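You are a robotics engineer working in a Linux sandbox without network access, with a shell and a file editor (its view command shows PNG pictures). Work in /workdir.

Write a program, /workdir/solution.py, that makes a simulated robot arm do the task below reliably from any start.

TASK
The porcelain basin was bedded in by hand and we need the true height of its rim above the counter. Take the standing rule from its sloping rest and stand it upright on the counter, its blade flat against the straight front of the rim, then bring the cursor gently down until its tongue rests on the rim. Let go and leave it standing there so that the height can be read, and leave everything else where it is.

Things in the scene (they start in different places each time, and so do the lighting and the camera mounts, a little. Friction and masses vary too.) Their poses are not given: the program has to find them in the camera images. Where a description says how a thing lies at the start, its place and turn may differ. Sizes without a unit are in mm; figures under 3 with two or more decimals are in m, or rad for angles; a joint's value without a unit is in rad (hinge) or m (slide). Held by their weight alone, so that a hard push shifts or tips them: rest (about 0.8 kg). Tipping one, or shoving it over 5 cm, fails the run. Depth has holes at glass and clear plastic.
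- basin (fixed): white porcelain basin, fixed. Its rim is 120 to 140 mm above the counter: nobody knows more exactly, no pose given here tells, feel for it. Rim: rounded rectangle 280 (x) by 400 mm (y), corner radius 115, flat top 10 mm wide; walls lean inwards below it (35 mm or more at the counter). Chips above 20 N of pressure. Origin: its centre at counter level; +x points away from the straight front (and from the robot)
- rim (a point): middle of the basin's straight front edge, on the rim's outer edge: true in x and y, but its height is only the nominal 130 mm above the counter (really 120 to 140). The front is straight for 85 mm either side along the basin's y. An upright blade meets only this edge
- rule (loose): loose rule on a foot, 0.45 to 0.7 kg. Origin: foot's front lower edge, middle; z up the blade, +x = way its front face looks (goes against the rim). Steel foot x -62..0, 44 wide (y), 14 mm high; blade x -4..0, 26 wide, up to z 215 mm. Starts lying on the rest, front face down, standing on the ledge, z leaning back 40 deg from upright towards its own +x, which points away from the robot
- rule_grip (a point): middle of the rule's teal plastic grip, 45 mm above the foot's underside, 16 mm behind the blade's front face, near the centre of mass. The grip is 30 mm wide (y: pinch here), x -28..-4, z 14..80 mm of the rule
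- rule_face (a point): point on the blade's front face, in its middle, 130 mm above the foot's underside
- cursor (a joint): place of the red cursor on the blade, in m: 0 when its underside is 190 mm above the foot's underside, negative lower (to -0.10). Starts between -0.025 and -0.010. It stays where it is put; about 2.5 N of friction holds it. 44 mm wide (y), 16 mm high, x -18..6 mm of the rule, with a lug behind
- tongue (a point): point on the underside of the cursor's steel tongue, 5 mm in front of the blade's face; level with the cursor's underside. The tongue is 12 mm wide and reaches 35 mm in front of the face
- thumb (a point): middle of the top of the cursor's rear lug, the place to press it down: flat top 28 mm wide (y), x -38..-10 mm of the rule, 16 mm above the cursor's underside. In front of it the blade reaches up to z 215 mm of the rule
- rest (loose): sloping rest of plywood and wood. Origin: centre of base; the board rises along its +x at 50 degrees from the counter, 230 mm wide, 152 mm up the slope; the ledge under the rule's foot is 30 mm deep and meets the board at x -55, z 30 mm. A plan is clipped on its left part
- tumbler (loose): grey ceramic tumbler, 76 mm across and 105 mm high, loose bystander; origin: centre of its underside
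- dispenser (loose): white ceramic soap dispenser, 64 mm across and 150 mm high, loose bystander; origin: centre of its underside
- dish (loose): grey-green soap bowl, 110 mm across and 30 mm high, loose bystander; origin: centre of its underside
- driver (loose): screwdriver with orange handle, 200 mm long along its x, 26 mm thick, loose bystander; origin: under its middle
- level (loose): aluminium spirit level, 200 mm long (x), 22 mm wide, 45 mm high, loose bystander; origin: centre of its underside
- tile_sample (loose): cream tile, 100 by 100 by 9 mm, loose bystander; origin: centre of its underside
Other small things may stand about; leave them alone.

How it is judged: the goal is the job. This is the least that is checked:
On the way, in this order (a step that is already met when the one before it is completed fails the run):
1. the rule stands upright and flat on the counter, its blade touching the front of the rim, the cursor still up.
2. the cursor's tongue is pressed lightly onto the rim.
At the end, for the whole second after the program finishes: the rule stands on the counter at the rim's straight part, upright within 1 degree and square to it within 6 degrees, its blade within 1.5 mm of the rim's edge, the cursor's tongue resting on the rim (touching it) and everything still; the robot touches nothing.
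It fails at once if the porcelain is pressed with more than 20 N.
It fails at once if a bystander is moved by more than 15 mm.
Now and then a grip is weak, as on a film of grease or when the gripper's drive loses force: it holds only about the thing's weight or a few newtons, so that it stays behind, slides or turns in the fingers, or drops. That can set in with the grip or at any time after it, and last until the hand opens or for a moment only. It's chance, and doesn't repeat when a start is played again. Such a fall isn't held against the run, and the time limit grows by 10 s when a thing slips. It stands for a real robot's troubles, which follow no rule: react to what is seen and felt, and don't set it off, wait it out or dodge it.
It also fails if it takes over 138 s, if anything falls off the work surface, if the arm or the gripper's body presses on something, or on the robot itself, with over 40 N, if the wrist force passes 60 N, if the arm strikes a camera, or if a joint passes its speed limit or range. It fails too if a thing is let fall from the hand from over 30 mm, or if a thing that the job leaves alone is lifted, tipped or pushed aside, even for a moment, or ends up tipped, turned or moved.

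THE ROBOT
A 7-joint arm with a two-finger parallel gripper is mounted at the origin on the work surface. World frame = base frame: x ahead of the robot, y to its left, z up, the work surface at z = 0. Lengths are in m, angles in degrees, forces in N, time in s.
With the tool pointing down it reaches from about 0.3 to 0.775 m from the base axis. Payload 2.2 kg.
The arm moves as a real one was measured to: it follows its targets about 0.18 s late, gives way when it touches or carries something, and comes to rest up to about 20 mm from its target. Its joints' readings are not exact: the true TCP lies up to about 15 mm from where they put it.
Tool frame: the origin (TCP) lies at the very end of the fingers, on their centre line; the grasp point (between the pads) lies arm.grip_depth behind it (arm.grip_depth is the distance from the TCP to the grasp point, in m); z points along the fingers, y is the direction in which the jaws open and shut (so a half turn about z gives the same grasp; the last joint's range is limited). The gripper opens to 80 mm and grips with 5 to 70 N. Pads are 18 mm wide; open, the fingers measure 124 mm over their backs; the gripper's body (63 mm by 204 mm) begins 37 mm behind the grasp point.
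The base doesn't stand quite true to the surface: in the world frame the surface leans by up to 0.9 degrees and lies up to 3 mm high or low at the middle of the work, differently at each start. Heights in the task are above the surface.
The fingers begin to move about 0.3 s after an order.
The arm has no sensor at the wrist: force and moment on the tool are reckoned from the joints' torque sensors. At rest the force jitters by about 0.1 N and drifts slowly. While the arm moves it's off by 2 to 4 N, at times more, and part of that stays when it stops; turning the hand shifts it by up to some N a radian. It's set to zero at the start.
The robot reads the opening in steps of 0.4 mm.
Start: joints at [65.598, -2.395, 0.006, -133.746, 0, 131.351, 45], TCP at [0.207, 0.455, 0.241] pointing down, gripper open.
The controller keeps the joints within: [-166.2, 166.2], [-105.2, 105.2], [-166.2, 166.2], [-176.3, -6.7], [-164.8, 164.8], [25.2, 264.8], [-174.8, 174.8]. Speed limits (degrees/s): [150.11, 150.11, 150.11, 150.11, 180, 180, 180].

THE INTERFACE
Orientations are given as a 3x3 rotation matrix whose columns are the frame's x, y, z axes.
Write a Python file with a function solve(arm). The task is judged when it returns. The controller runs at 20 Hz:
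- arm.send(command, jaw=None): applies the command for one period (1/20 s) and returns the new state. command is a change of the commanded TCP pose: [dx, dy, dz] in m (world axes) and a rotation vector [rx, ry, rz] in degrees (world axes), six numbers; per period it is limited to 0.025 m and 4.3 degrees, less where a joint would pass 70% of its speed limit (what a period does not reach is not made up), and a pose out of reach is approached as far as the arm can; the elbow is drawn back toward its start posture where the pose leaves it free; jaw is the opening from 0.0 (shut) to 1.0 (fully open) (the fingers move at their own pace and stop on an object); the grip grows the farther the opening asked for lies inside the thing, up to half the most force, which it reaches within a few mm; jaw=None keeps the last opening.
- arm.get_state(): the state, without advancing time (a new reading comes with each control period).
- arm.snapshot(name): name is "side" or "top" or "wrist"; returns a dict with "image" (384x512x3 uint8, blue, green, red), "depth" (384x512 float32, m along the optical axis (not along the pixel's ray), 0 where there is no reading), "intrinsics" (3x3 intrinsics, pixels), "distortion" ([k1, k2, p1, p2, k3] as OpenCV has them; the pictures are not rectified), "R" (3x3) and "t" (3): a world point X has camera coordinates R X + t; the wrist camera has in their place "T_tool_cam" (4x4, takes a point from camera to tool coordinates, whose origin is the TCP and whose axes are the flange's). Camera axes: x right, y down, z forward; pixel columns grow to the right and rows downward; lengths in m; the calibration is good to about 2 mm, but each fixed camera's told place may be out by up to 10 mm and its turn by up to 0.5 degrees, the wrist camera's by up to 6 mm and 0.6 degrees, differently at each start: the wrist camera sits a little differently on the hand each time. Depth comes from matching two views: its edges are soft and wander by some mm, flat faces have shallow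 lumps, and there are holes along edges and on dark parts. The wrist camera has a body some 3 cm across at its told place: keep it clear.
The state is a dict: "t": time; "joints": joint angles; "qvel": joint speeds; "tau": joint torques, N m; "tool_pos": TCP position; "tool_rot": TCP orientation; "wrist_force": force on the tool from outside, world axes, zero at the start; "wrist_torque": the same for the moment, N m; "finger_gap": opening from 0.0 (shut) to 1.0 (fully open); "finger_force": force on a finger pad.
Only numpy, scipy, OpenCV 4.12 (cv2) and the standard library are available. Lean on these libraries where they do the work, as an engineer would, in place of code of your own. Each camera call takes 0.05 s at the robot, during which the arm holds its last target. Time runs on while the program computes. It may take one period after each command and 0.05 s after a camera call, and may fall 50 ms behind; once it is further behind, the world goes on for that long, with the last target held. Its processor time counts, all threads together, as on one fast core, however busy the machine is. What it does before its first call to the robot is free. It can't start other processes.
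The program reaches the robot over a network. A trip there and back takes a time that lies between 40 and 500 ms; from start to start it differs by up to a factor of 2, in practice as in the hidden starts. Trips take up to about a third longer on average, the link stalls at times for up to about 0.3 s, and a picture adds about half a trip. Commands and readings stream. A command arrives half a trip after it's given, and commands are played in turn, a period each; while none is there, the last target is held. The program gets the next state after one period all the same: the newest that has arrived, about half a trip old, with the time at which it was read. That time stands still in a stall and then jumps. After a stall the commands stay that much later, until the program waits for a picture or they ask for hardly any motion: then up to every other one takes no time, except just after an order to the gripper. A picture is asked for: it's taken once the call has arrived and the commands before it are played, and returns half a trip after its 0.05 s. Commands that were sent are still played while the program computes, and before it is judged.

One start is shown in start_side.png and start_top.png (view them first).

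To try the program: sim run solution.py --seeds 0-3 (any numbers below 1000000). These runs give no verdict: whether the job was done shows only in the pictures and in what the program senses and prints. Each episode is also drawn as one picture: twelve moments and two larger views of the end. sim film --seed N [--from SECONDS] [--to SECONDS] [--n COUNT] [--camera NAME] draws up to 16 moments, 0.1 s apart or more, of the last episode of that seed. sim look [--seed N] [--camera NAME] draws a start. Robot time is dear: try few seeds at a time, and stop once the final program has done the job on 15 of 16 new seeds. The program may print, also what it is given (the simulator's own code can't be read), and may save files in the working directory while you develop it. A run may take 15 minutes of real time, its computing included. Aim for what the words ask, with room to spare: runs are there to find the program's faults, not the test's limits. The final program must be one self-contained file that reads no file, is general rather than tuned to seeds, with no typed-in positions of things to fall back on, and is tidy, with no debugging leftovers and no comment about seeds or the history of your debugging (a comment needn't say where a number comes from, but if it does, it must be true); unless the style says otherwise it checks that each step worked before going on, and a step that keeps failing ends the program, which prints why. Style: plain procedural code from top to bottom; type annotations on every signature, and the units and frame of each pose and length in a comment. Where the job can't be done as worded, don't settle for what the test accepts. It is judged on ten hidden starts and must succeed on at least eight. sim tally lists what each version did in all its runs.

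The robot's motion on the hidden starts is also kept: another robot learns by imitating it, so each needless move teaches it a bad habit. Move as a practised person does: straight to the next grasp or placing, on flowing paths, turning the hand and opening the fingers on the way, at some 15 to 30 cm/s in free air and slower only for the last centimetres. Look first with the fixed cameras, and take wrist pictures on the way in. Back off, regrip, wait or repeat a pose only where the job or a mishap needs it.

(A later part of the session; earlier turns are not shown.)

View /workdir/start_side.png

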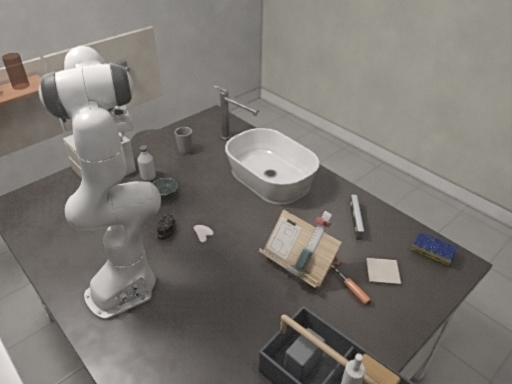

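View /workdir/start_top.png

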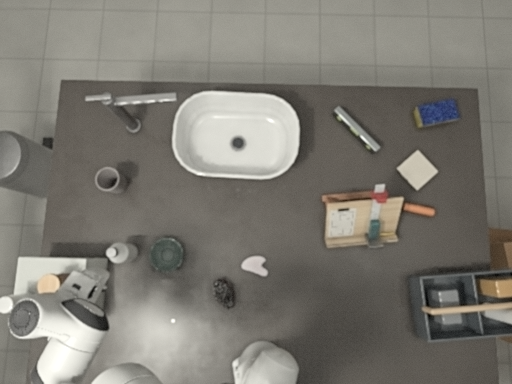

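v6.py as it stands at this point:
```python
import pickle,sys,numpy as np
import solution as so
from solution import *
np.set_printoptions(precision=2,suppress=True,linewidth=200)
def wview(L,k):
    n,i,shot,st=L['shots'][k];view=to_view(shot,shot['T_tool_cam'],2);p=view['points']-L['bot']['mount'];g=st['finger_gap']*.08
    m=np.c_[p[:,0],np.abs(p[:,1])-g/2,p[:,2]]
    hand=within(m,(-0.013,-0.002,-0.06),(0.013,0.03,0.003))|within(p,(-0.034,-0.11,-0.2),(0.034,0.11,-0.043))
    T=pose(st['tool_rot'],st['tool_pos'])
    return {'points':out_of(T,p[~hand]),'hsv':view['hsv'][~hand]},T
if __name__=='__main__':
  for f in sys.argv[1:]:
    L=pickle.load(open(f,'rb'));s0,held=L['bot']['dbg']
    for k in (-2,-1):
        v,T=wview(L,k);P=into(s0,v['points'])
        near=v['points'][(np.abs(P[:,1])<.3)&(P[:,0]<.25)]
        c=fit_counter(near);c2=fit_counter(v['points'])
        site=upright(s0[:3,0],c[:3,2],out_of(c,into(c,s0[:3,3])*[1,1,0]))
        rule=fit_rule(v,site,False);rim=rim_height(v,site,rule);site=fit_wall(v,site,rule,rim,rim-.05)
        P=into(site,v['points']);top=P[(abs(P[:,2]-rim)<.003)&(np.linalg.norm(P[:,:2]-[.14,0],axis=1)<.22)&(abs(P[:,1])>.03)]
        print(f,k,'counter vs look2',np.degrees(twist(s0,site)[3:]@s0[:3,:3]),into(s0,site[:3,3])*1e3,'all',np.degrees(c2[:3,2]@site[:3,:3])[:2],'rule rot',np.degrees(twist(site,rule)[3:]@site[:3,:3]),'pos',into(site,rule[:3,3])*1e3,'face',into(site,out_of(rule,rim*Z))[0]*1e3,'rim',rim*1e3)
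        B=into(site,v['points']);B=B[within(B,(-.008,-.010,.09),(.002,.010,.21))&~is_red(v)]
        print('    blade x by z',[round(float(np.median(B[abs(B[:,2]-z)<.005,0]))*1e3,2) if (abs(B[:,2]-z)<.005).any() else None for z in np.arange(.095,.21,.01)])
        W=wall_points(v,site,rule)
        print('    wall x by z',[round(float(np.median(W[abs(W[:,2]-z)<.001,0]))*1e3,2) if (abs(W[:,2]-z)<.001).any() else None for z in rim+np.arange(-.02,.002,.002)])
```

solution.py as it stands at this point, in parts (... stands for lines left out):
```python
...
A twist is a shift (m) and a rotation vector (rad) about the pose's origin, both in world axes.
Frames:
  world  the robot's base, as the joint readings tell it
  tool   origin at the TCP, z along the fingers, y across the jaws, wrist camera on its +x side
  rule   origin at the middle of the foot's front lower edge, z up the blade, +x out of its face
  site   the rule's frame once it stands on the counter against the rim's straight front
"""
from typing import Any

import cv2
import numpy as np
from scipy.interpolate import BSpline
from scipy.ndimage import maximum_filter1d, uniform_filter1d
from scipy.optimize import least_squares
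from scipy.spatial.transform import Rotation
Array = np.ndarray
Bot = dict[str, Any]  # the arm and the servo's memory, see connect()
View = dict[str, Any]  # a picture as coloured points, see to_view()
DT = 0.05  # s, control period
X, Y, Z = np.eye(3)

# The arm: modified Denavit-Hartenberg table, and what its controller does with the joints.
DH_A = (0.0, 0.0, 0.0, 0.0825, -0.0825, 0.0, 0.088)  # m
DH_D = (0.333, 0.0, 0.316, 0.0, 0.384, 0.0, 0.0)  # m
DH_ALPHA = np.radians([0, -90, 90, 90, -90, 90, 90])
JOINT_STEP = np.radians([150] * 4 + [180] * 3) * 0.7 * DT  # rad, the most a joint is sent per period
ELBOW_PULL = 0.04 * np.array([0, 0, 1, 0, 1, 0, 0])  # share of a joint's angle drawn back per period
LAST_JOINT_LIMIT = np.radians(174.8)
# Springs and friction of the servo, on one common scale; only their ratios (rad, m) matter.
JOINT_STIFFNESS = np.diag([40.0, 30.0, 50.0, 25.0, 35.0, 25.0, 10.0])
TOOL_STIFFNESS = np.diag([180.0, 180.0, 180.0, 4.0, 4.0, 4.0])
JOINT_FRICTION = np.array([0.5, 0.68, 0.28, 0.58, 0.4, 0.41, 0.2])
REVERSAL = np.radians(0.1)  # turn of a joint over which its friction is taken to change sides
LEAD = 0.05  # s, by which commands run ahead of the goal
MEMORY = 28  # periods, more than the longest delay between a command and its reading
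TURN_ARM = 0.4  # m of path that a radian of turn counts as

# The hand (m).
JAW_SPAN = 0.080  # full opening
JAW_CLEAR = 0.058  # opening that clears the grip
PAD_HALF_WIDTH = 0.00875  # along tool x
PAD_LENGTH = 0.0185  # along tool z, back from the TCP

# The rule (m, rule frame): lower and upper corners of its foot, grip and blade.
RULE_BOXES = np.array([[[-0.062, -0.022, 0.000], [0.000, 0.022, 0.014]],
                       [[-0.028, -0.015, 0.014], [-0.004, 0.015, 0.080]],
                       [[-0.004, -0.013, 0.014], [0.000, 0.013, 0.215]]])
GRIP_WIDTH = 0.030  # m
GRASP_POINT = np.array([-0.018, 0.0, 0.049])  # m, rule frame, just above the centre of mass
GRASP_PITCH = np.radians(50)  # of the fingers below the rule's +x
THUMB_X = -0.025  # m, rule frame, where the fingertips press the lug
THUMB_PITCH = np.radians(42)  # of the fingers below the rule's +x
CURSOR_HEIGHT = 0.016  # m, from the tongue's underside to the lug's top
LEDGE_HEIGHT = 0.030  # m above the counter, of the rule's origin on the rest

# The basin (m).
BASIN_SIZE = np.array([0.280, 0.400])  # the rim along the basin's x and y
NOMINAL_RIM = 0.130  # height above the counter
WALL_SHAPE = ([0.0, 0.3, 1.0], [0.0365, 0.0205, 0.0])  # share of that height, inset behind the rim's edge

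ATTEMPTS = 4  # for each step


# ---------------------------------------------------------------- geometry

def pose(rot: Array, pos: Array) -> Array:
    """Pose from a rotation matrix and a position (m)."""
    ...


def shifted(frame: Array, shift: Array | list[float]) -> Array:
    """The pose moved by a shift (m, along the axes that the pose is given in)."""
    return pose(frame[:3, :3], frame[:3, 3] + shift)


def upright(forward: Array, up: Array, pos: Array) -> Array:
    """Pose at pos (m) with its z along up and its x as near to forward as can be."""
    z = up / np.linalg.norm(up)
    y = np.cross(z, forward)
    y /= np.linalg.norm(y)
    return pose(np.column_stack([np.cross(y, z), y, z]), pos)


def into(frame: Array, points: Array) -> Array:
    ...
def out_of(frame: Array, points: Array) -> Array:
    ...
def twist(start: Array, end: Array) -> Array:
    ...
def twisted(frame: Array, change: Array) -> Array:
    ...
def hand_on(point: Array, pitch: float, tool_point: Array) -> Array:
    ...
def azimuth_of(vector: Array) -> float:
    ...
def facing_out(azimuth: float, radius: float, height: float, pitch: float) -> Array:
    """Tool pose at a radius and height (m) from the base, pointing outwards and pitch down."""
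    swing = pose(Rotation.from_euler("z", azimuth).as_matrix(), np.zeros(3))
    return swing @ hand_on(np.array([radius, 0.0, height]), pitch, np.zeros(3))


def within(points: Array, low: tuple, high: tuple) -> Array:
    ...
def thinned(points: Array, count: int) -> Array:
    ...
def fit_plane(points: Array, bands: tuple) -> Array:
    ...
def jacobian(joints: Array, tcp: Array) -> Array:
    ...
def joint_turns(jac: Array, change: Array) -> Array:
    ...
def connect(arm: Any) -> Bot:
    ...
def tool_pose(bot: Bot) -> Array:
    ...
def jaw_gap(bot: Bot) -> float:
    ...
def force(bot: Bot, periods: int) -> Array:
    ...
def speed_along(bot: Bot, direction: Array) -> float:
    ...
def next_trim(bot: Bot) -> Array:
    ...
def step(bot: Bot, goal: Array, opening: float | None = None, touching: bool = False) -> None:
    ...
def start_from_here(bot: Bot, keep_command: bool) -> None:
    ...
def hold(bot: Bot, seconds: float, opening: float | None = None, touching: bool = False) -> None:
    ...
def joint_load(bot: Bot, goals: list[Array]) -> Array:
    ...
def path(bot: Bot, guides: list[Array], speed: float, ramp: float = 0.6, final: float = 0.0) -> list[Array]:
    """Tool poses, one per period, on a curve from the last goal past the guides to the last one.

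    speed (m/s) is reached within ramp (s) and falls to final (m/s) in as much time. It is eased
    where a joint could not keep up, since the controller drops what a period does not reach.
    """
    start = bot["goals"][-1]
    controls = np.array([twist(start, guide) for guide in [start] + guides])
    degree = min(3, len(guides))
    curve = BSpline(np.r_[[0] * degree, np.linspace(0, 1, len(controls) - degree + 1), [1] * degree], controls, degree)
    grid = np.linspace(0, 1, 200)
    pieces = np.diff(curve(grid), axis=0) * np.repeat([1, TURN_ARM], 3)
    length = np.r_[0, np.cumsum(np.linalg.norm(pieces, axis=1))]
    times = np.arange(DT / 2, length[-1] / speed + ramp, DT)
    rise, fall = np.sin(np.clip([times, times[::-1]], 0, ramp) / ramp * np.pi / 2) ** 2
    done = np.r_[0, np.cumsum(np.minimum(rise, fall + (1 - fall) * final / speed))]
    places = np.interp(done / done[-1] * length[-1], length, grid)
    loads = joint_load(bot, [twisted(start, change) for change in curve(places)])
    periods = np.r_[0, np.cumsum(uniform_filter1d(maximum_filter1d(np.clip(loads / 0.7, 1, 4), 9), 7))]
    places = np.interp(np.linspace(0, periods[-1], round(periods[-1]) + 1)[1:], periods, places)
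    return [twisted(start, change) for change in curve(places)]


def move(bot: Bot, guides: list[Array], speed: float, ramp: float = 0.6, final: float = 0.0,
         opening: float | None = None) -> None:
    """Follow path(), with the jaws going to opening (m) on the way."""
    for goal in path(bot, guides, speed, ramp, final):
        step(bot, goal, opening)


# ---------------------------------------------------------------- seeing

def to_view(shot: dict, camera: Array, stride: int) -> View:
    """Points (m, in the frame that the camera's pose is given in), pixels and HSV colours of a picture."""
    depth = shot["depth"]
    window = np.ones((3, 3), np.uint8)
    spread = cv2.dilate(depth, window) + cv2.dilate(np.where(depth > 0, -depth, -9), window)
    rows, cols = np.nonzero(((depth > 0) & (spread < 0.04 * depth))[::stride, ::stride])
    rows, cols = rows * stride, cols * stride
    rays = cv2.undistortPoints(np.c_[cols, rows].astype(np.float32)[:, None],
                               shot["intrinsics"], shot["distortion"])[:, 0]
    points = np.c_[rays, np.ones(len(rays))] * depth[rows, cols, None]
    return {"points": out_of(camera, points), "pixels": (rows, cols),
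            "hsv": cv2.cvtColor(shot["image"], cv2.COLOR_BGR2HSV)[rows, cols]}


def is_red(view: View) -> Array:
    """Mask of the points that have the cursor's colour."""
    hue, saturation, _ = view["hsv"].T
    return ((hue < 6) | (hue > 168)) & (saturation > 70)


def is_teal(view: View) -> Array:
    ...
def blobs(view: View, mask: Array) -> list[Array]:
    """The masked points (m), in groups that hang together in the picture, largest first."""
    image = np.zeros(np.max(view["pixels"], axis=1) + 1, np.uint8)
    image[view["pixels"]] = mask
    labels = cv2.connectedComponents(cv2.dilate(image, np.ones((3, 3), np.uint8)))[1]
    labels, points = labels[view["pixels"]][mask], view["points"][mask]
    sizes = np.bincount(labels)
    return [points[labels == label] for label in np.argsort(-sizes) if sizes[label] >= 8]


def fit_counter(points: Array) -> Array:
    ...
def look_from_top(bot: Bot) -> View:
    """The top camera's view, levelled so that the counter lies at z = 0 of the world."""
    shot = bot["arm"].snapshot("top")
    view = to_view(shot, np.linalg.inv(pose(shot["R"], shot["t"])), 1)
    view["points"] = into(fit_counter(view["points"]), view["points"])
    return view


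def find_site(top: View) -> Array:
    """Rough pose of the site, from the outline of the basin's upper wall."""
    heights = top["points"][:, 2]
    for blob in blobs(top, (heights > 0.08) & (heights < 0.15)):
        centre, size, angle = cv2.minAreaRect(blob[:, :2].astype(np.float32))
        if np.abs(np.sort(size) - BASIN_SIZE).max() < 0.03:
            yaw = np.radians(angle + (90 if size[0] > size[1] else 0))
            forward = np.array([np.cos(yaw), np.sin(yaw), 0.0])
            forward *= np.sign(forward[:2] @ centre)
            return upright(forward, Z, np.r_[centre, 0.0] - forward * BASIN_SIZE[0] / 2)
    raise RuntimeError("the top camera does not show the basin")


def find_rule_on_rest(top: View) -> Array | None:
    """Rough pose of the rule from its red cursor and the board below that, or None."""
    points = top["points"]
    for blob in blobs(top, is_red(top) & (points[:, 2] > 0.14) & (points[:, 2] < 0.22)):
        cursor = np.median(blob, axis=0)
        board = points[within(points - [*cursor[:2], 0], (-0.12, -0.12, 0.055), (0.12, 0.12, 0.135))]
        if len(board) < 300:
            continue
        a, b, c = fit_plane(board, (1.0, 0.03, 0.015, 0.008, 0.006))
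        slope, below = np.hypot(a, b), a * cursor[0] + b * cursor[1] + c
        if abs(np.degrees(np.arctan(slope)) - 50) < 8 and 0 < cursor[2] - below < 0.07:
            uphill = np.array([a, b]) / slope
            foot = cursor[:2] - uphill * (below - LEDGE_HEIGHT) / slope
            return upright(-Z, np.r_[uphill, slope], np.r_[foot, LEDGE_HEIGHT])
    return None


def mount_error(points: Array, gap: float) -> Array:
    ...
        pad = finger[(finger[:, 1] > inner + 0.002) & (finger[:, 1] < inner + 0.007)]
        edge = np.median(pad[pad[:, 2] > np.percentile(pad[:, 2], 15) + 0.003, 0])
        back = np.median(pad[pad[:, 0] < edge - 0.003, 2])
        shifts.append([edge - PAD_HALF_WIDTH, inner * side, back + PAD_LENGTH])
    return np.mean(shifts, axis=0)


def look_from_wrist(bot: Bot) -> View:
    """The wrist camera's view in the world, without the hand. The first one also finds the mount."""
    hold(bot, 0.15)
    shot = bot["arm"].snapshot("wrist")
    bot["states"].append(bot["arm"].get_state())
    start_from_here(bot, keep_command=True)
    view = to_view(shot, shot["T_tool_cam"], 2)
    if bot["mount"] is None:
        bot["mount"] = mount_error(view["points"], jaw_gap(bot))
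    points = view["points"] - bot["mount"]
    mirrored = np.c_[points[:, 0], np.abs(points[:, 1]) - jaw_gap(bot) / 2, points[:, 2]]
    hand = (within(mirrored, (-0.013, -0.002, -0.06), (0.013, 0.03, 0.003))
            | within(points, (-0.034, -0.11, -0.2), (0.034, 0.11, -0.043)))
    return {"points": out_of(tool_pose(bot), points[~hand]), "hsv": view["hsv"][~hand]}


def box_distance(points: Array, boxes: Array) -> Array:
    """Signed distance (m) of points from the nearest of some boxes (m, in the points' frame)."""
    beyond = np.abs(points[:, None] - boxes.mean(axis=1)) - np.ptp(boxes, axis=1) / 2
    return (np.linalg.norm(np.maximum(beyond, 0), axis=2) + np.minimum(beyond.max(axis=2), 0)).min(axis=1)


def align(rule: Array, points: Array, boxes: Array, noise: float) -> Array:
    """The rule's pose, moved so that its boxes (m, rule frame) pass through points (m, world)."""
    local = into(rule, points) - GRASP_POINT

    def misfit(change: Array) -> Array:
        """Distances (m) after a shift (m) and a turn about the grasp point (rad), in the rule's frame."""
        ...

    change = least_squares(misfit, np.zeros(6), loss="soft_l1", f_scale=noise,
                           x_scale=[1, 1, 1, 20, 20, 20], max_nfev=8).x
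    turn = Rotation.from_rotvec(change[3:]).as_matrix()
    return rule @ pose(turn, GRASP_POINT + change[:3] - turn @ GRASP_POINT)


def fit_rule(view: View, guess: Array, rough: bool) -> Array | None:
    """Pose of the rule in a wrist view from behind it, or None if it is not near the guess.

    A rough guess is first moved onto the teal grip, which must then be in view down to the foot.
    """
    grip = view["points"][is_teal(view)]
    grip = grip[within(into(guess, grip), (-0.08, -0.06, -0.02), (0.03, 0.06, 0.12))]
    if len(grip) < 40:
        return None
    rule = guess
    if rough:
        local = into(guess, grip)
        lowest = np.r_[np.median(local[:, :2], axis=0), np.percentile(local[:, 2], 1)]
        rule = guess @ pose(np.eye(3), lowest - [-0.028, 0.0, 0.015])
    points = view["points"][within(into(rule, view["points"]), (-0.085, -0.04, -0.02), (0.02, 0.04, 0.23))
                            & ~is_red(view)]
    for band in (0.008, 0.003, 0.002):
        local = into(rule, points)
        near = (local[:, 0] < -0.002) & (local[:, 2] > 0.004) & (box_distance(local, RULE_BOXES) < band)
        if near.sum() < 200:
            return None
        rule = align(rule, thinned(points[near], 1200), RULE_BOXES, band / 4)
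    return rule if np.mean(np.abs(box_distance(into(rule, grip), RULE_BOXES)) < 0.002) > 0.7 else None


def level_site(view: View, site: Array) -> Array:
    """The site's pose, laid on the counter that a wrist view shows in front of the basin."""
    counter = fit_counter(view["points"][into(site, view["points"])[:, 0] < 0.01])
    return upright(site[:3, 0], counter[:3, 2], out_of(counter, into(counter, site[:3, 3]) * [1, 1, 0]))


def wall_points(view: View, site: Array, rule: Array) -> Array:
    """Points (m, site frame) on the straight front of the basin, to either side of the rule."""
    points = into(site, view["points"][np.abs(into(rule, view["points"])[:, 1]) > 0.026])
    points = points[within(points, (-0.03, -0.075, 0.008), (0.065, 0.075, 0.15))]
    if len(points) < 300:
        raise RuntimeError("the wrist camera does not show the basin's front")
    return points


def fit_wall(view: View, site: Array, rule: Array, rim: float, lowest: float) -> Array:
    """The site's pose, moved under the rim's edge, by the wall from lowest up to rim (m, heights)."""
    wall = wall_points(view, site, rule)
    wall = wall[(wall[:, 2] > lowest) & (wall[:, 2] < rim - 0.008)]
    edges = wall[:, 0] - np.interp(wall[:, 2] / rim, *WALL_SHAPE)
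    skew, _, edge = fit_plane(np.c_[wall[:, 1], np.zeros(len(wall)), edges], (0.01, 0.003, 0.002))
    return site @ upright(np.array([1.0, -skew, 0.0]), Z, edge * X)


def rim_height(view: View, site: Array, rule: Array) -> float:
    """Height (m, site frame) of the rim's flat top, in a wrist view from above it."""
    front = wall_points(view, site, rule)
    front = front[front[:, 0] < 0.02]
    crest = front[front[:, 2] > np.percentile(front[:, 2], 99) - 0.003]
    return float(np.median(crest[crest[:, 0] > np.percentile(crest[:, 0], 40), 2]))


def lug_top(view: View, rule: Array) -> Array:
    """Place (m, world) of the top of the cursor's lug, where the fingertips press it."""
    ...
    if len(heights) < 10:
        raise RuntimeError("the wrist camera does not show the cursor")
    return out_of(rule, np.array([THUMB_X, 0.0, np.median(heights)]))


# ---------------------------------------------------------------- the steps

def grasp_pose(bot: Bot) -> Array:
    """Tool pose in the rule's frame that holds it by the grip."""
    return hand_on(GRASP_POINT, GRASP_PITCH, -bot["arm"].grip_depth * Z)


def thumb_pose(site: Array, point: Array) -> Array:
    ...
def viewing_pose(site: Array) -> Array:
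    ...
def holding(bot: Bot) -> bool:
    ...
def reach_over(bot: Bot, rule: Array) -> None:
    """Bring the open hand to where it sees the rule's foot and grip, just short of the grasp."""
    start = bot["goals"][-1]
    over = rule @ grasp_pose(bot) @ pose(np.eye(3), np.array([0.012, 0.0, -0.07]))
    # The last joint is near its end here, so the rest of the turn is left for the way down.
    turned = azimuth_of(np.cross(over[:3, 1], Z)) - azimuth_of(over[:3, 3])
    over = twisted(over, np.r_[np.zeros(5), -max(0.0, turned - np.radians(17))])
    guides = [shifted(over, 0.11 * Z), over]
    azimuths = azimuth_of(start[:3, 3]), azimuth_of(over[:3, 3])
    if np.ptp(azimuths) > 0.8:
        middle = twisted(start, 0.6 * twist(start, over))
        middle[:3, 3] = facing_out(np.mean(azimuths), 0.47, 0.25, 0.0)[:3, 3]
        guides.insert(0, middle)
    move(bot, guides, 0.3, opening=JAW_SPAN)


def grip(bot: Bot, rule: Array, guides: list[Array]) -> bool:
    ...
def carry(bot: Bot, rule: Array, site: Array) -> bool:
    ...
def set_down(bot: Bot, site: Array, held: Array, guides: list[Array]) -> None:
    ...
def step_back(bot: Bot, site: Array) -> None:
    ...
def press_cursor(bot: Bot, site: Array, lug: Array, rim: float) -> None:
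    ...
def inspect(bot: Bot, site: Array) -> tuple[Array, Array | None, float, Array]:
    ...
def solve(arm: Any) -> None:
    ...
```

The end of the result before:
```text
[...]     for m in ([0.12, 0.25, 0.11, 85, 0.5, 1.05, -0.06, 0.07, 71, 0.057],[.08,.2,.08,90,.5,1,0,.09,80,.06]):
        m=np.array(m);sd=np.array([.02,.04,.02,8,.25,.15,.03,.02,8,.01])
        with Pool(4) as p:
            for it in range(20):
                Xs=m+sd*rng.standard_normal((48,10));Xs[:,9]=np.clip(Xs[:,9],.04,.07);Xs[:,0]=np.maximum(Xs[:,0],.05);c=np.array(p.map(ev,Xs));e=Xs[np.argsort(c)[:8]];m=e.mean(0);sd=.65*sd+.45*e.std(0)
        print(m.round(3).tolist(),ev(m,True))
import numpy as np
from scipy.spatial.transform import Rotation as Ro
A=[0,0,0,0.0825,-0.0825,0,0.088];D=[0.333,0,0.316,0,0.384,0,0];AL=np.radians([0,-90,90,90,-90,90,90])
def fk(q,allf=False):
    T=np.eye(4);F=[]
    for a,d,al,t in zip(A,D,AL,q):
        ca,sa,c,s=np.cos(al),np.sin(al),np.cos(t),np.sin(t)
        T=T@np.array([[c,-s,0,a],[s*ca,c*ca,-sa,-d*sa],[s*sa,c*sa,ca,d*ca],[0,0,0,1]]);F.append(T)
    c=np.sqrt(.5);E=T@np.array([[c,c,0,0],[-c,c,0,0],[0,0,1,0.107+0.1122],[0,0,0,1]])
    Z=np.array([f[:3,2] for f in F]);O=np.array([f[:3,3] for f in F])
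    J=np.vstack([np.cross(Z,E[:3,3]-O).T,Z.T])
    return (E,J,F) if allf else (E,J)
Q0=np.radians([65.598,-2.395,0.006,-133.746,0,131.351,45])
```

```bash
cd /workdir && cp solution.py v2_solution.bak && python3 - <<'E'
s=open('solution.py').read()
def rep(a,b):
    global s
    assert s.count(a)==1,(s.count(a),a)
    s=s.replace(a,b)
def between(a,b,new):
    global s
    i=s.index(a);j=s.index(b,i) if b else len(s)
    s=s[:i]+new+s[j:]

rep('''LAST_JOINT_LIMIT = np.radians(174.8)
''','''LAST_JOINT_LIMIT = np.radians(174.8)
MOST_HEADING = np.radians(60)  # of the hand, left of straight outwards; beyond it the last joint goes round
''')
rep('''PAD_LENGTH = 0.0185  # along tool z, back from the TCP
''','''PAD_LENGTH = 0.0185  # along tool z, back from the TCP
FIRM_GRIP = 25.0  # N on a pad
''')
between('GRIP_WIDTH = 0.030','THUMB_X','''GRASP_POINT = np.array([-0.018, 0.0, 0.049])  # m, rule frame, just above the centre of mass
GRASP_PITCH = np.radians(50)  # of the fingers below the rule's +x
RESCUE_PITCH = np.radians(30)  # the same from its other sides, where the blade leaves less room
''')
rep('''([0.0, 0.3, 1.0], [0.0365, 0.0205, 0.0])''','''([0.0, 0.3, 1.0], [0.0356, 0.0196, -0.0009])''')
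rep("ATTEMPTS = 4  # for each step","ATTEMPTS = 6  # at taking the rule\nPRESSES = 3  # of the cursor, each time the rule stands")

rep('''def upright(forward''','''def swung(angle: float, pos: Array | list[float]) -> Array:
    """Pose at pos (m), turned about z."""
    return pose(Rotation.from_euler("z", angle).as_matrix(), pos)


def upright(forward''')
rep('''    swing = pose(Rotation.from_euler("z", azimuth).as_matrix(), np.zeros(3))
    return swing @ hand_on(np.array([radius, 0.0, height]), pitch, np.zeros(3))
''','''    return swung(azimuth, np.zeros(3)) @ hand_on(np.array([radius, 0.0, height]), pitch, np.zeros(3))


def drawn_back(tool: Array, distance: float) -> Array:
    """The tool pose, moved back along its fingers by a distance (m)."""
    return shifted(tool, -distance * tool[:3, 2])


def to_course(tool: Array) -> Array:
    """A tool pose as place (m, world) and heading, roll and tilt, wound as the last joint allows."""
    heading, roll, tilt = Rotation.from_matrix(tool[:3, :3]).as_euler("ZXY")
    most = azimuth_of(tool[:3, 3]) + MOST_HEADING
    return np.r_[tool[:3, 3], most - (most - heading) % (2 * np.pi), roll, tilt % (2 * np.pi)]


def from_course(course: Array) -> Array:
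    """The inverse of to_course()."""
    return pose(Rotation.from_euler("ZXY", course[3:]).as_matrix(), course[:3])
''')
rep('''    start = bot["goals"][-1]
    controls = np.array([twist(start, guide) for guide in [start] + guides])
''','''    controls = np.array([to_course(guide) for guide in bot["goals"][-1:] + guides])
''')
rep("[twisted(start, change) for change in curve(places)])","[from_course(course) for course in curve(places)])")
rep("return [twisted(start, change) for change in curve(places)]","return [from_course(course) for course in curve(places)]")

between('def to_view','def is_red','''def to_view(shot: dict, camera: Array, stride: int) -> View:
    """Points (m, in the frame that the camera's pose is given in), pixels and HSV colours of a picture."""
    depth = shot["depth"]
    window = np.ones((3, 3), np.uint8)
    spread = cv2.dilate(depth, window) + cv2.dilate(np.where(depth > 0, -depth, -9), window)
    rows, cols = np.nonzero(((depth > 0) & (spread < 0.04 * depth))[::stride, ::stride])
    rows, cols = rows * stride, cols * stride
    rays = cv2.undistortPoints(np.c_[cols, rows].astype(np.float32)[:, None],
                               shot["intrinsics"], shot["distortion"])[:, 0]
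    points = np.c_[rays, np.ones(len(rays))] * depth[rows, cols, None]
    return {"points": out_of(camera, points), "pixels": np.c_[rows, cols],
            "hsv": cv2.cvtColor(shot["image"], cv2.COLOR_BGR2HSV)[rows, cols]}


''')
rep('''    image = np.zeros(np.max(view["pixels"], axis=1) + 1, np.uint8)
    image[view["pixels"]] = mask
''','''    pixels = tuple(view["pixels"].T)
    image = np.zeros(view["pixels"].max(axis=0) + 1, np.uint8)
    image[pixels] = mask
''')
rep('labels[view["pixels"]][mask]','labels[pixels][mask]')
rep("def find_site(top: View) -> Array:\n    \"\"\"Rough pose of the site, from the outline of the basin's upper wall.","def find_site(top: View) -> Array | None:\n    \"\"\"Rough pose of the site from the outline of the basin's upper wall, or None.")
rep('''    raise RuntimeError("the top camera does not show the basin")''','    return None')

between('def look_from_wrist','def box_distance','''def look_from_wrist(bot: Bot) -> View:
    """The wrist camera's view in the world, without the hand. The first one also finds the mount.

    It also holds "eye", the camera's place (m, world), and "counter", the counter's pose.
    """
    hold(bot, 0.15)
    shot = bot["arm"].snapshot("wrist")
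    bot["states"].append(bot["arm"].get_state())
    start_from_here(bot, keep_command=True)
    view = to_view(shot, shot["T_tool_cam"], 2)
    if bot["mount"] is None:
        bot["mount"] = mount_error(view["points"], jaw_gap(bot))
    points = view["points"] - bot["mount"]
    mirrored = np.c_[points[:, 0], np.abs(points[:, 1]) - jaw_gap(bot) / 2, points[:, 2]]
    hand = (within(mirrored, (-0.013, -0.002, -0.06), (0.013, 0.03, 0.003))
            | within(points, (-0.034, -0.11, -0.2), (0.034, 0.11, -0.043)))
    kept = ~hand & (np.linalg.norm(points, axis=1) < 0.5)
    points = out_of(tool_pose(bot), points[kept])
    return {"points": points, "pixels": view["pixels"][kept], "hsv": view["hsv"][kept],
            "eye": out_of(tool_pose(bot), shot["T_tool_cam"][:3, 3]), "counter": fit_counter(points)}


''')
between('def fit_rule','def wall_points','''def fit_rule(view: View, guess: Array, rough: bool) -> Array | None:
    """Pose of the rule in a wrist view, or None if it is not near the guess.

    A rough guess is first moved onto the teal grip, which must then be in view down to the foot.
    """
    grip = view["points"][is_teal(view)]
    grip = grip[within(into(guess, grip), (-0.08, -0.06, -0.04), (0.04, 0.06, 0.12))]
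    if len(grip) < 40:
        return None
    rule, sight = guess, (into(guess, view["eye"]) - GRASP_POINT)[:2]
    if rough:
        local, (low, high) = into(guess, grip), RULE_BOXES[1]
        face = (low + high)[:2] / 2 + (high - low)[:2] / 2 * np.trunc(sight / np.abs(sight).max())
        rule = guess @ swung(0.0, np.r_[np.median(local[:, :2], axis=0) - face, np.percentile(local[:, 2], 1) - low[2]])
    points = view["points"][within(into(rule, view["points"]), (-0.095, -0.05, -0.02), (0.03, 0.05, 0.23))
                            & (into(view["counter"], view["points"])[:, 2] > 0.004) & ~is_red(view)]
    front = -0.002 if sight[0] < 0 else 0.01  # m; seen from behind, what lies beyond it bears the rule
    for band in (0.012, 0.005, 0.003, 0.002):
        local = into(rule, points)
        near = (local[:, 0] < front) & (local[:, 2] > 0.004) & (box_distance(local, RULE_BOXES) < band)
        if near.sum() < 200:
            return None
        rule = align(rule, thinned(points[near], 900), RULE_BOXES, band / 4)
    return rule if np.mean(np.abs(box_distance(into(rule, grip), RULE_BOXES)) < 0.002) > 0.7 else None


def find_rule_anywhere(view: View) -> Array | None:
    """Pose of the rule, however it lies, in a wrist view that shows its grip and cursor, or None."""
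    best, most = None, 0
    for grip, cursor in product(blobs(view, is_teal(view))[:3], blobs(view, is_red(view))[:3]):
        centre = np.median(grip, axis=0)
        axis = np.median(cursor, axis=0) - centre
        if not 0.07 < np.linalg.norm(axis) < 0.17:
            continue
        points = view["points"][np.linalg.norm(view["points"] - centre, axis=1) < 0.18]
        for roll in np.arange(8) * np.pi / 4:
            guess = upright(view["eye"] - centre, axis, centre) @ swung(roll, np.zeros(3)) @ swung(0.0, -GRASP_POINT)
            rule = fit_rule(view, guess, rough=True)
            if rule is None:
                continue
            fitting = points[np.abs(box_distance(into(rule, points), RULE_BOXES)) < 0.002]
            count = np.sum(into(view["counter"], fitting)[:, 2] > 0.004)
            if count > most:
                best, most = rule, count
    return best


def on_counter(view: View, frame: Array) -> Array:
    """The pose, stood on the counter that a wrist view shows."""
    counter = view["counter"]
    return upright(frame[:3, 0], counter[:3, 2], out_of(counter, into(counter, frame[:3, 3]) * [1, 1, 0]))


''')
rep("from typing import Any","from itertools import product\nfrom typing import Any")

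between('def grasp_pose',None,'''def grasp_pose(bot: Bot, side: float) -> Array:
    """Tool pose in the rule's frame that holds it by the grip; side is the hand's heading there."""
    pads = -bot["arm"].grip_depth * Z
    if side == 0:
        return hand_on(GRASP_POINT, GRASP_PITCH, pads)
    return swung(side, [-0.014, 0.0, 0.055]) @ hand_on(-0.005 * X, RESCUE_PITCH, pads)


def open_side(rule: Array, site: Array) -> float:
    """Heading of the hand in the rule's frame at which to take it: 0, from behind, if that is free."""
    sides = np.radians([0, 90, -90, 180])
    wanted = rule[:3, :3].T @ (0.5 * site[:3, 0] - Z)
    return float(sides[np.argmax(wanted[0] * np.cos(sides) + wanted[1] * np.sin(sides) + 0.15 * (sides == 0))])


def waiting_place(site: Array, side: float) -> Array:
    """Pose of the rule just before the site, as near to square as a hand on that side can turn it."""
    if side == 0:
        return site @ swung(0.0, -0.045 * X)
    return site @ swung(np.sign(side) * np.pi / 4 - side, -0.08 * X)


def thumb_pose(site: Array, point: Array) -> Array:
    """Tool pose that puts the fingertips' lower edge on a point (m, site frame)."""
    return site @ hand_on(point, THUMB_PITCH, PAD_HALF_WIDTH * X)


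def viewing_pose(site: Array) -> Array:
    """Tool pose behind the standing rule's top, from which the rim, grip and cursor are in view."""
    return thumb_pose(site, np.array([-0.052, 0.0, 0.208]))


def holding(bot: Bot) -> bool:
    """Whether the jaws are shut on something about as wide as the rule."""
    return 0.022 < jaw_gap(bot) < 0.034


def survey(bot: Bot) -> tuple[Array, Array]:
    """Rough poses of the site and of the rule on its rest, from the top camera."""
    for _ in range(ATTEMPTS):
        top = look_from_top(bot)
        site, rule = find_site(top), find_rule_on_rest(top)
        if site is not None and rule is not None:
            return site, rule
    raise RuntimeError(f"the top camera does not show the {'basin' if site is None else 'rule on its rest'}")


def search(bot: Bot, place: Array) -> Array:
    """Pose of the rule, looked for from above the place (m, world) where it was lost, then around it."""
    azimuth, radius = azimuth_of(place), np.clip(np.linalg.norm(place[:2]) - 0.03, 0.40, 0.55)
    for swing, pitch in ((0.0, 90), (0.3, 105), (-0.3, 105), (-0.3, 75), (0.3, 75)):
        lookout = facing_out(azimuth + swing, radius, 0.28, np.radians(pitch))
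        move(bot, [shifted(bot["goals"][-1], (0.28 - bot["goals"][-1][2, 3]) * Z), lookout], 0.25, opening=JAW_SPAN)
        rule = find_rule_anywhere(look_from_wrist(bot))
        if rule is not None:
            return rule
    raise RuntimeError("the rule is nowhere to be seen")


def reach_over(bot: Bot, grasp: Array) -> None:
    """Bring the open hand to where it sees the rule's foot and grip, just short of a grasp (tool pose)."""
    start, course = bot["goals"][-1], to_course(grasp)
    # The last joint is near its end here, so the rest of the turn is left for the way down.
    course[3] = min(course[3], azimuth_of(course[:3]) + np.radians(17))
    over = from_course(course) @ swung(0.0, [0.012, 0.0, -0.07])
    guides = [shifted(over, min(0.11, 0.5 * np.linalg.norm(over[:3, 3] - start[:3, 3])) * Z), over]
    azimuths = azimuth_of(start[:3, 3]), azimuth_of(over[:3, 3])
    if np.ptp(azimuths) > 0.8:
        middle = from_course(0.4 * to_course(start) + 0.6 * to_course(over))
        middle[:3, 3] = facing_out(np.mean(azimuths), 0.47, 0.25, 0.0)[:3, 3]
        guides.insert(0, middle)
    move(bot, guides, 0.3, opening=JAW_SPAN)


def grip(bot: Bot, grasp: Array) -> bool:
    """Go to a grasp (tool pose) and shut the jaws. Tells whether they hold the rule firmly."""
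    move(bot, [drawn_back(grasp, 0.04), grasp], 0.13, 0.5, opening=JAW_CLEAR)
    for _ in range(40):
        miss = np.linalg.norm(tool_pose(bot)[:3, 3] - grasp[:3, 3])
        if miss < 0.004:
            break
        hold(bot, DT)
    if miss > 0.007:
        return False
    for _ in range(50):
        hold(bot, DT, 0.0, touching=True)
        if bot["states"][-1]["finger_force"] > FIRM_GRIP:
            return holding(bot)
    return False


def carry(bot: Bot, rule: Array, end: Array) -> bool:
    """Lift the rule from its pose and bring it upright, the tool to end. Tells whether it came along.

    If the grip is felt to weaken as the lift begins, the rule is put back.
    """
    start = bot["goals"][-1]
    # Tipping the hand up in the arm's own plane, and low, keeps the wrist from flipping over.
    dip = facing_out(azimuth_of(end[:3, 3]), np.linalg.norm(end[:2, 3]) - 0.05, end[2, 3] - 0.03, np.radians(71))
    if rule[2, 2] > 0.98:  # standing
        guides = [shifted(start, 0.05 * Z), end]
    elif rule[2, 2] > 0.6 and rule[2, 3] > LEDGE_HEIGHT / 3:  # on the rest, which it leaves sideways
        guides = [shifted(start, 0.13 * Z), shifted(start, 0.125 * Z + 0.24 * rule[:3, 1]), dip, end]
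    else:
        guides = [shifted(start, 0.10 * Z), shifted(dip, 0.04 * Z), end]
    for goal in path(bot, guides, 0.26):
        step(bot, goal)
        if not holding(bot):
            return False
        if bot["states"][-1]["finger_force"] < FIRM_GRIP and np.linalg.norm(goal[:3, 3] - start[:3, 3]) < 0.05:
            move(bot, [start], 0.15, 0.3)
            return False
    return True


def land(bot: Bot, place: Array, held: Array) -> Array | None:
    """Stand the rule 8 mm behind a place (its pose); held is the tool's pose in the rule's frame.

    Returns the force (N, world axes) felt just before it touched down, or None if it was lost.
    """
    up, forces = place[:3, 2], []
    guides = [place @ shifted(held, [-0.01, 0.0, 0.035]), place @ shifted(held, [-0.008, 0.0, 0.006])]
    for goal in path(bot, guides, 0.09, 0.5, final=0.009):
        step(bot, goal)
        if not holding(bot):
            return None
    for _ in range(70):
        height = into(place, tool_pose(bot)[:3, 3])[2] - held[2, 3]
        forces.append(force(bot, 4))
        free = np.median(forces[:10], axis=0)
        if (forces[-1] - free) @ up > (2.5 if height < 0.004 else 10.0) or height < -0.006 or not holding(bot):
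            break
        step(bot, shifted(bot["goals"][-1], -up * 0.009 * DT), touching=height < 0.003)
    return free if holding(bot) else None


def slide_home(bot: Bot, site: Array, held: Array, free: Array) -> None:
    """Slide the standing rule until its blade meets the rim; held and free are as in land()."""
    forward = site[:3, 0]
    for _ in range(120):
        step(bot, shifted(bot["goals"][-1], forward * 0.007 * DT), touching=True)
        beyond = into(site, tool_pose(bot)[:3, 3])[0] - held[0, 3]
        push = (free - force(bot, 4)) @ forward
        stalled = push > 4.0 and beyond > -0.0035 and speed_along(bot, forward) < 0.001
        if stalled or push > 12.0 or beyond > 0.007 or not holding(bot):
            break


def let_go(bot: Bot) -> None:
    """Open the jaws, and stop pushing as they come free."""
    hold(bot, 0.25, JAW_CLEAR, touching=True)
    start_from_here(bot, keep_command=False)
    hold(bot, 0.3, touching=True)


def back_off(bot: Bot) -> None:
    """After a mishap: open the jaws once the arm is still, and draw the fingers straight back."""
    hold(bot, bot["lag"] * DT, touching=True)
    let_go(bot)
    move(bot, [drawn_back(bot["goals"][-1], 0.07)], 0.2, 0.4)


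def step_back(bot: Bot, site: Array) -> None:
    """Draw the open fingers off the grip and up behind the cursor, shutting them on the way."""
    start, end = bot["goals"][-1], viewing_pose(site)
    forward, up = site[:3, 0], site[:3, 2]
    guides = [shifted(start, 0.04 * up - 0.07 * forward), shifted(end, -0.03 * forward - 0.05 * up), end]
    for goal in path(bot, guides, 0.2):
        step(bot, goal, 0.0 if (goal[:3, 3] - start[:3, 3]) @ up > 0.075 else None)


def press_cursor(bot: Bot, site: Array, lug: Array, rim: float) -> bool:
    """Press the lug (m, site frame) down until the tongue bears on the rim (m, height), and lift off.

    Tells whether the rim was felt.
    """
    up = site[:3, 2]
    lowest = np.array([lug[0] + 0.001, lug[1], rim + CURSOR_HEIGHT])  # the slant keeps the blade on the rim
    move(bot, [thumb_pose(site, lug + 0.03 * Z), thumb_pose(site, lug + 0.004 * Z)], 0.07, 0.4, final=0.03)
    slant = (lug - lowest) / max(lug[2] - lowest[2], 0.03)
    left, forces = lug[2] + 0.004 - lowest[2], []  # m still to go
    for _ in range(200):
        above = into(site, out_of(tool_pose(bot), PAD_HALF_WIDTH * X))[2] - lowest[2]
        if above > 0.003 or len(forces) < 5:
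            forces.append(force(bot, 1) @ up)
        felt = above < 0.003 and force(bot, 4) @ up - np.median(forces[-10:]) > 2.5
        if felt or left < -0.016:
            break
        left -= np.clip((left + 0.003) * 2.0, 0.006, 0.035) * DT
        step(bot, thumb_pose(site, lowest + slant * left), touching=left < 0.004)
    start_from_here(bot, keep_command=False)
    move(bot, [thumb_pose(site, lowest + 0.04 * Z), viewing_pose(site)], 0.15, 0.5)
    return felt


def inspect(bot: Bot, site: Array) -> tuple[Array, Array | None, float, Array]:
    """From the viewing pose: the poses of the site and the rule (None if it is gone), and in the
    site's frame the rim's height (m) and the place (m) of the top of the cursor's lug."""
    view = look_from_wrist(bot)
    site = on_counter(view, site)
    rule = fit_rule(view, site, rough=False)
    if rule is None:
        return site, None, NOMINAL_RIM, np.zeros(3)
    rim = rim_height(view, site, rule)
    site = fit_wall(view, site, rule, rim, rim - 0.05)
    return site, rule, rim, into(site, lug_top(view, rule))


def misplacement(site: Array, rule: Array | None, rim: float) -> str:
    """What is wrong with how the rule stands at a rim of that height (m); empty if nothing is."""
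    if rule is None:
        return "the rule is not at the rim"
    gap, aside, _ = into(site, out_of(rule, rim * Z)) * [-1, 1, 1]
    turn = np.degrees(twist(site, rule)[3:] @ site[:3, :3])
    if gap > 0.0012:
        return f"the blade is {gap * 1000:.1f} mm from the rim"
    if np.hypot(turn[0], turn[1]) > 0.8 or abs(turn[2]) > 4 or abs(aside) > 0.06:
        return "the rule is not upright and square at the rim's straight front"
    return ""


def place_rule(bot: Bot, site: Array, guess: Array) -> tuple[Array, Array | None, str]:
    """Take the rule from near a guessed pose, stand it at the site and go to the viewing pose.

    Returns the site's pose, the rule's (None if it is lost), and the mishap, if there was one.
    """
    side = open_side(guess, site)
    grasp = grasp_pose(bot, side)
    reach_over(bot, guess @ grasp)
    view = look_from_wrist(bot)
    rule = fit_rule(view, guess, rough=True)
    if rule is None:
        return site, None, "the rule is not where it was thought to be"
    site = shifted(site, (on_counter(view, rule)[2, 3] - site[2, 3]) * Z)

    if not grip(bot, rule @ grasp):
        back_off(bot)
        return site, rule, "the jaws did not get a firm grip"
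    if not carry(bot, rule, waiting_place(site, side) @ shifted(grasp, 0.05 * Z)):
        stayed = np.linalg.norm(tool_pose(bot)[:3, 3] - (rule @ grasp)[:3, 3]) < 0.07
        back_off(bot)
        return site, rule if stayed else None, "the rule slipped"

    view = look_from_wrist(bot)
    site = on_counter(view, site)
    rule = fit_rule(view, tool_pose(bot) @ np.linalg.inv(grasp), rough=True)
    held = grasp if rule is None else np.linalg.inv(rule) @ tool_pose(bot)
    slip = twist(grasp, held)
    if rule is None or side != 0 or np.linalg.norm(slip[:3]) > 0.018 or np.linalg.norm(slip[3:]) > np.radians(9):
        stood = holding(bot) and land(bot, waiting_place(site, side), held) is not None
        back_off(bot)
        return site, waiting_place(site, side) if stood else None, "the rule does not sit squarely in the hand"

    site = fit_wall(view, site, rule, NOMINAL_RIM, 0.008)
    free = land(bot, site, held)
    if free is not None:
        slide_home(bot, site, held, free)
    if not holding(bot):
        back_off(bot)
        return site, None, "the rule slipped"
    let_go(bot)
    step_back(bot, site)
    return site, site, ""


def lower_cursor(bot: Bot, site: Array) -> tuple[Array, Array | None, str]:
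    """Check that the rule stands at the site, and press its cursor until it is seen on the rim.

    Returns the same as place_rule().
    """
    felt = False
    for presses in range(PRESSES + 1):
        site, rule, rim, lug = inspect(bot, site)
        mishap = misplacement(site, rule, rim)
        if mishap:
            return site, rule, mishap
        if felt and lug[2] - CURSOR_HEIGHT - rim < 0.0015:
            print(f"The rule stands at the rim and its cursor is down, at about {rim * 1000:.0f} mm.")
            return site, rule, ""
        if presses < PRESSES:
            felt = press_cursor(bot, site, lug, rim)
    raise RuntimeError("the cursor does not come to rest on the rim")


def solve(arm: Any) -> None:
    """Do the job, taking the rule anew after a mishap; print why if it can't be done."""
    bot = connect(arm)
    try:
        site, rule = survey(bot)
        for _ in range(ATTEMPTS):
            if rule is None:
                rule = search(bot, tool_pose(bot)[:3, 3])
            site, rule, mishap = place_rule(bot, site, rule)
            if not mishap:
                site, rule, mishap = lower_cursor(bot, site)
            if not mishap:
                return
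            print(f"Mishap: {mishap}.")
        raise RuntimeError(f"{ATTEMPTS} attempts failed")
    except RuntimeError as reason:
        print(f"Giving up: {reason}.")
''')
open('solution.py','w').write(s)
E
python3 -c "import solution"; wc -l solution.py
```

```text
861 solution.py
```

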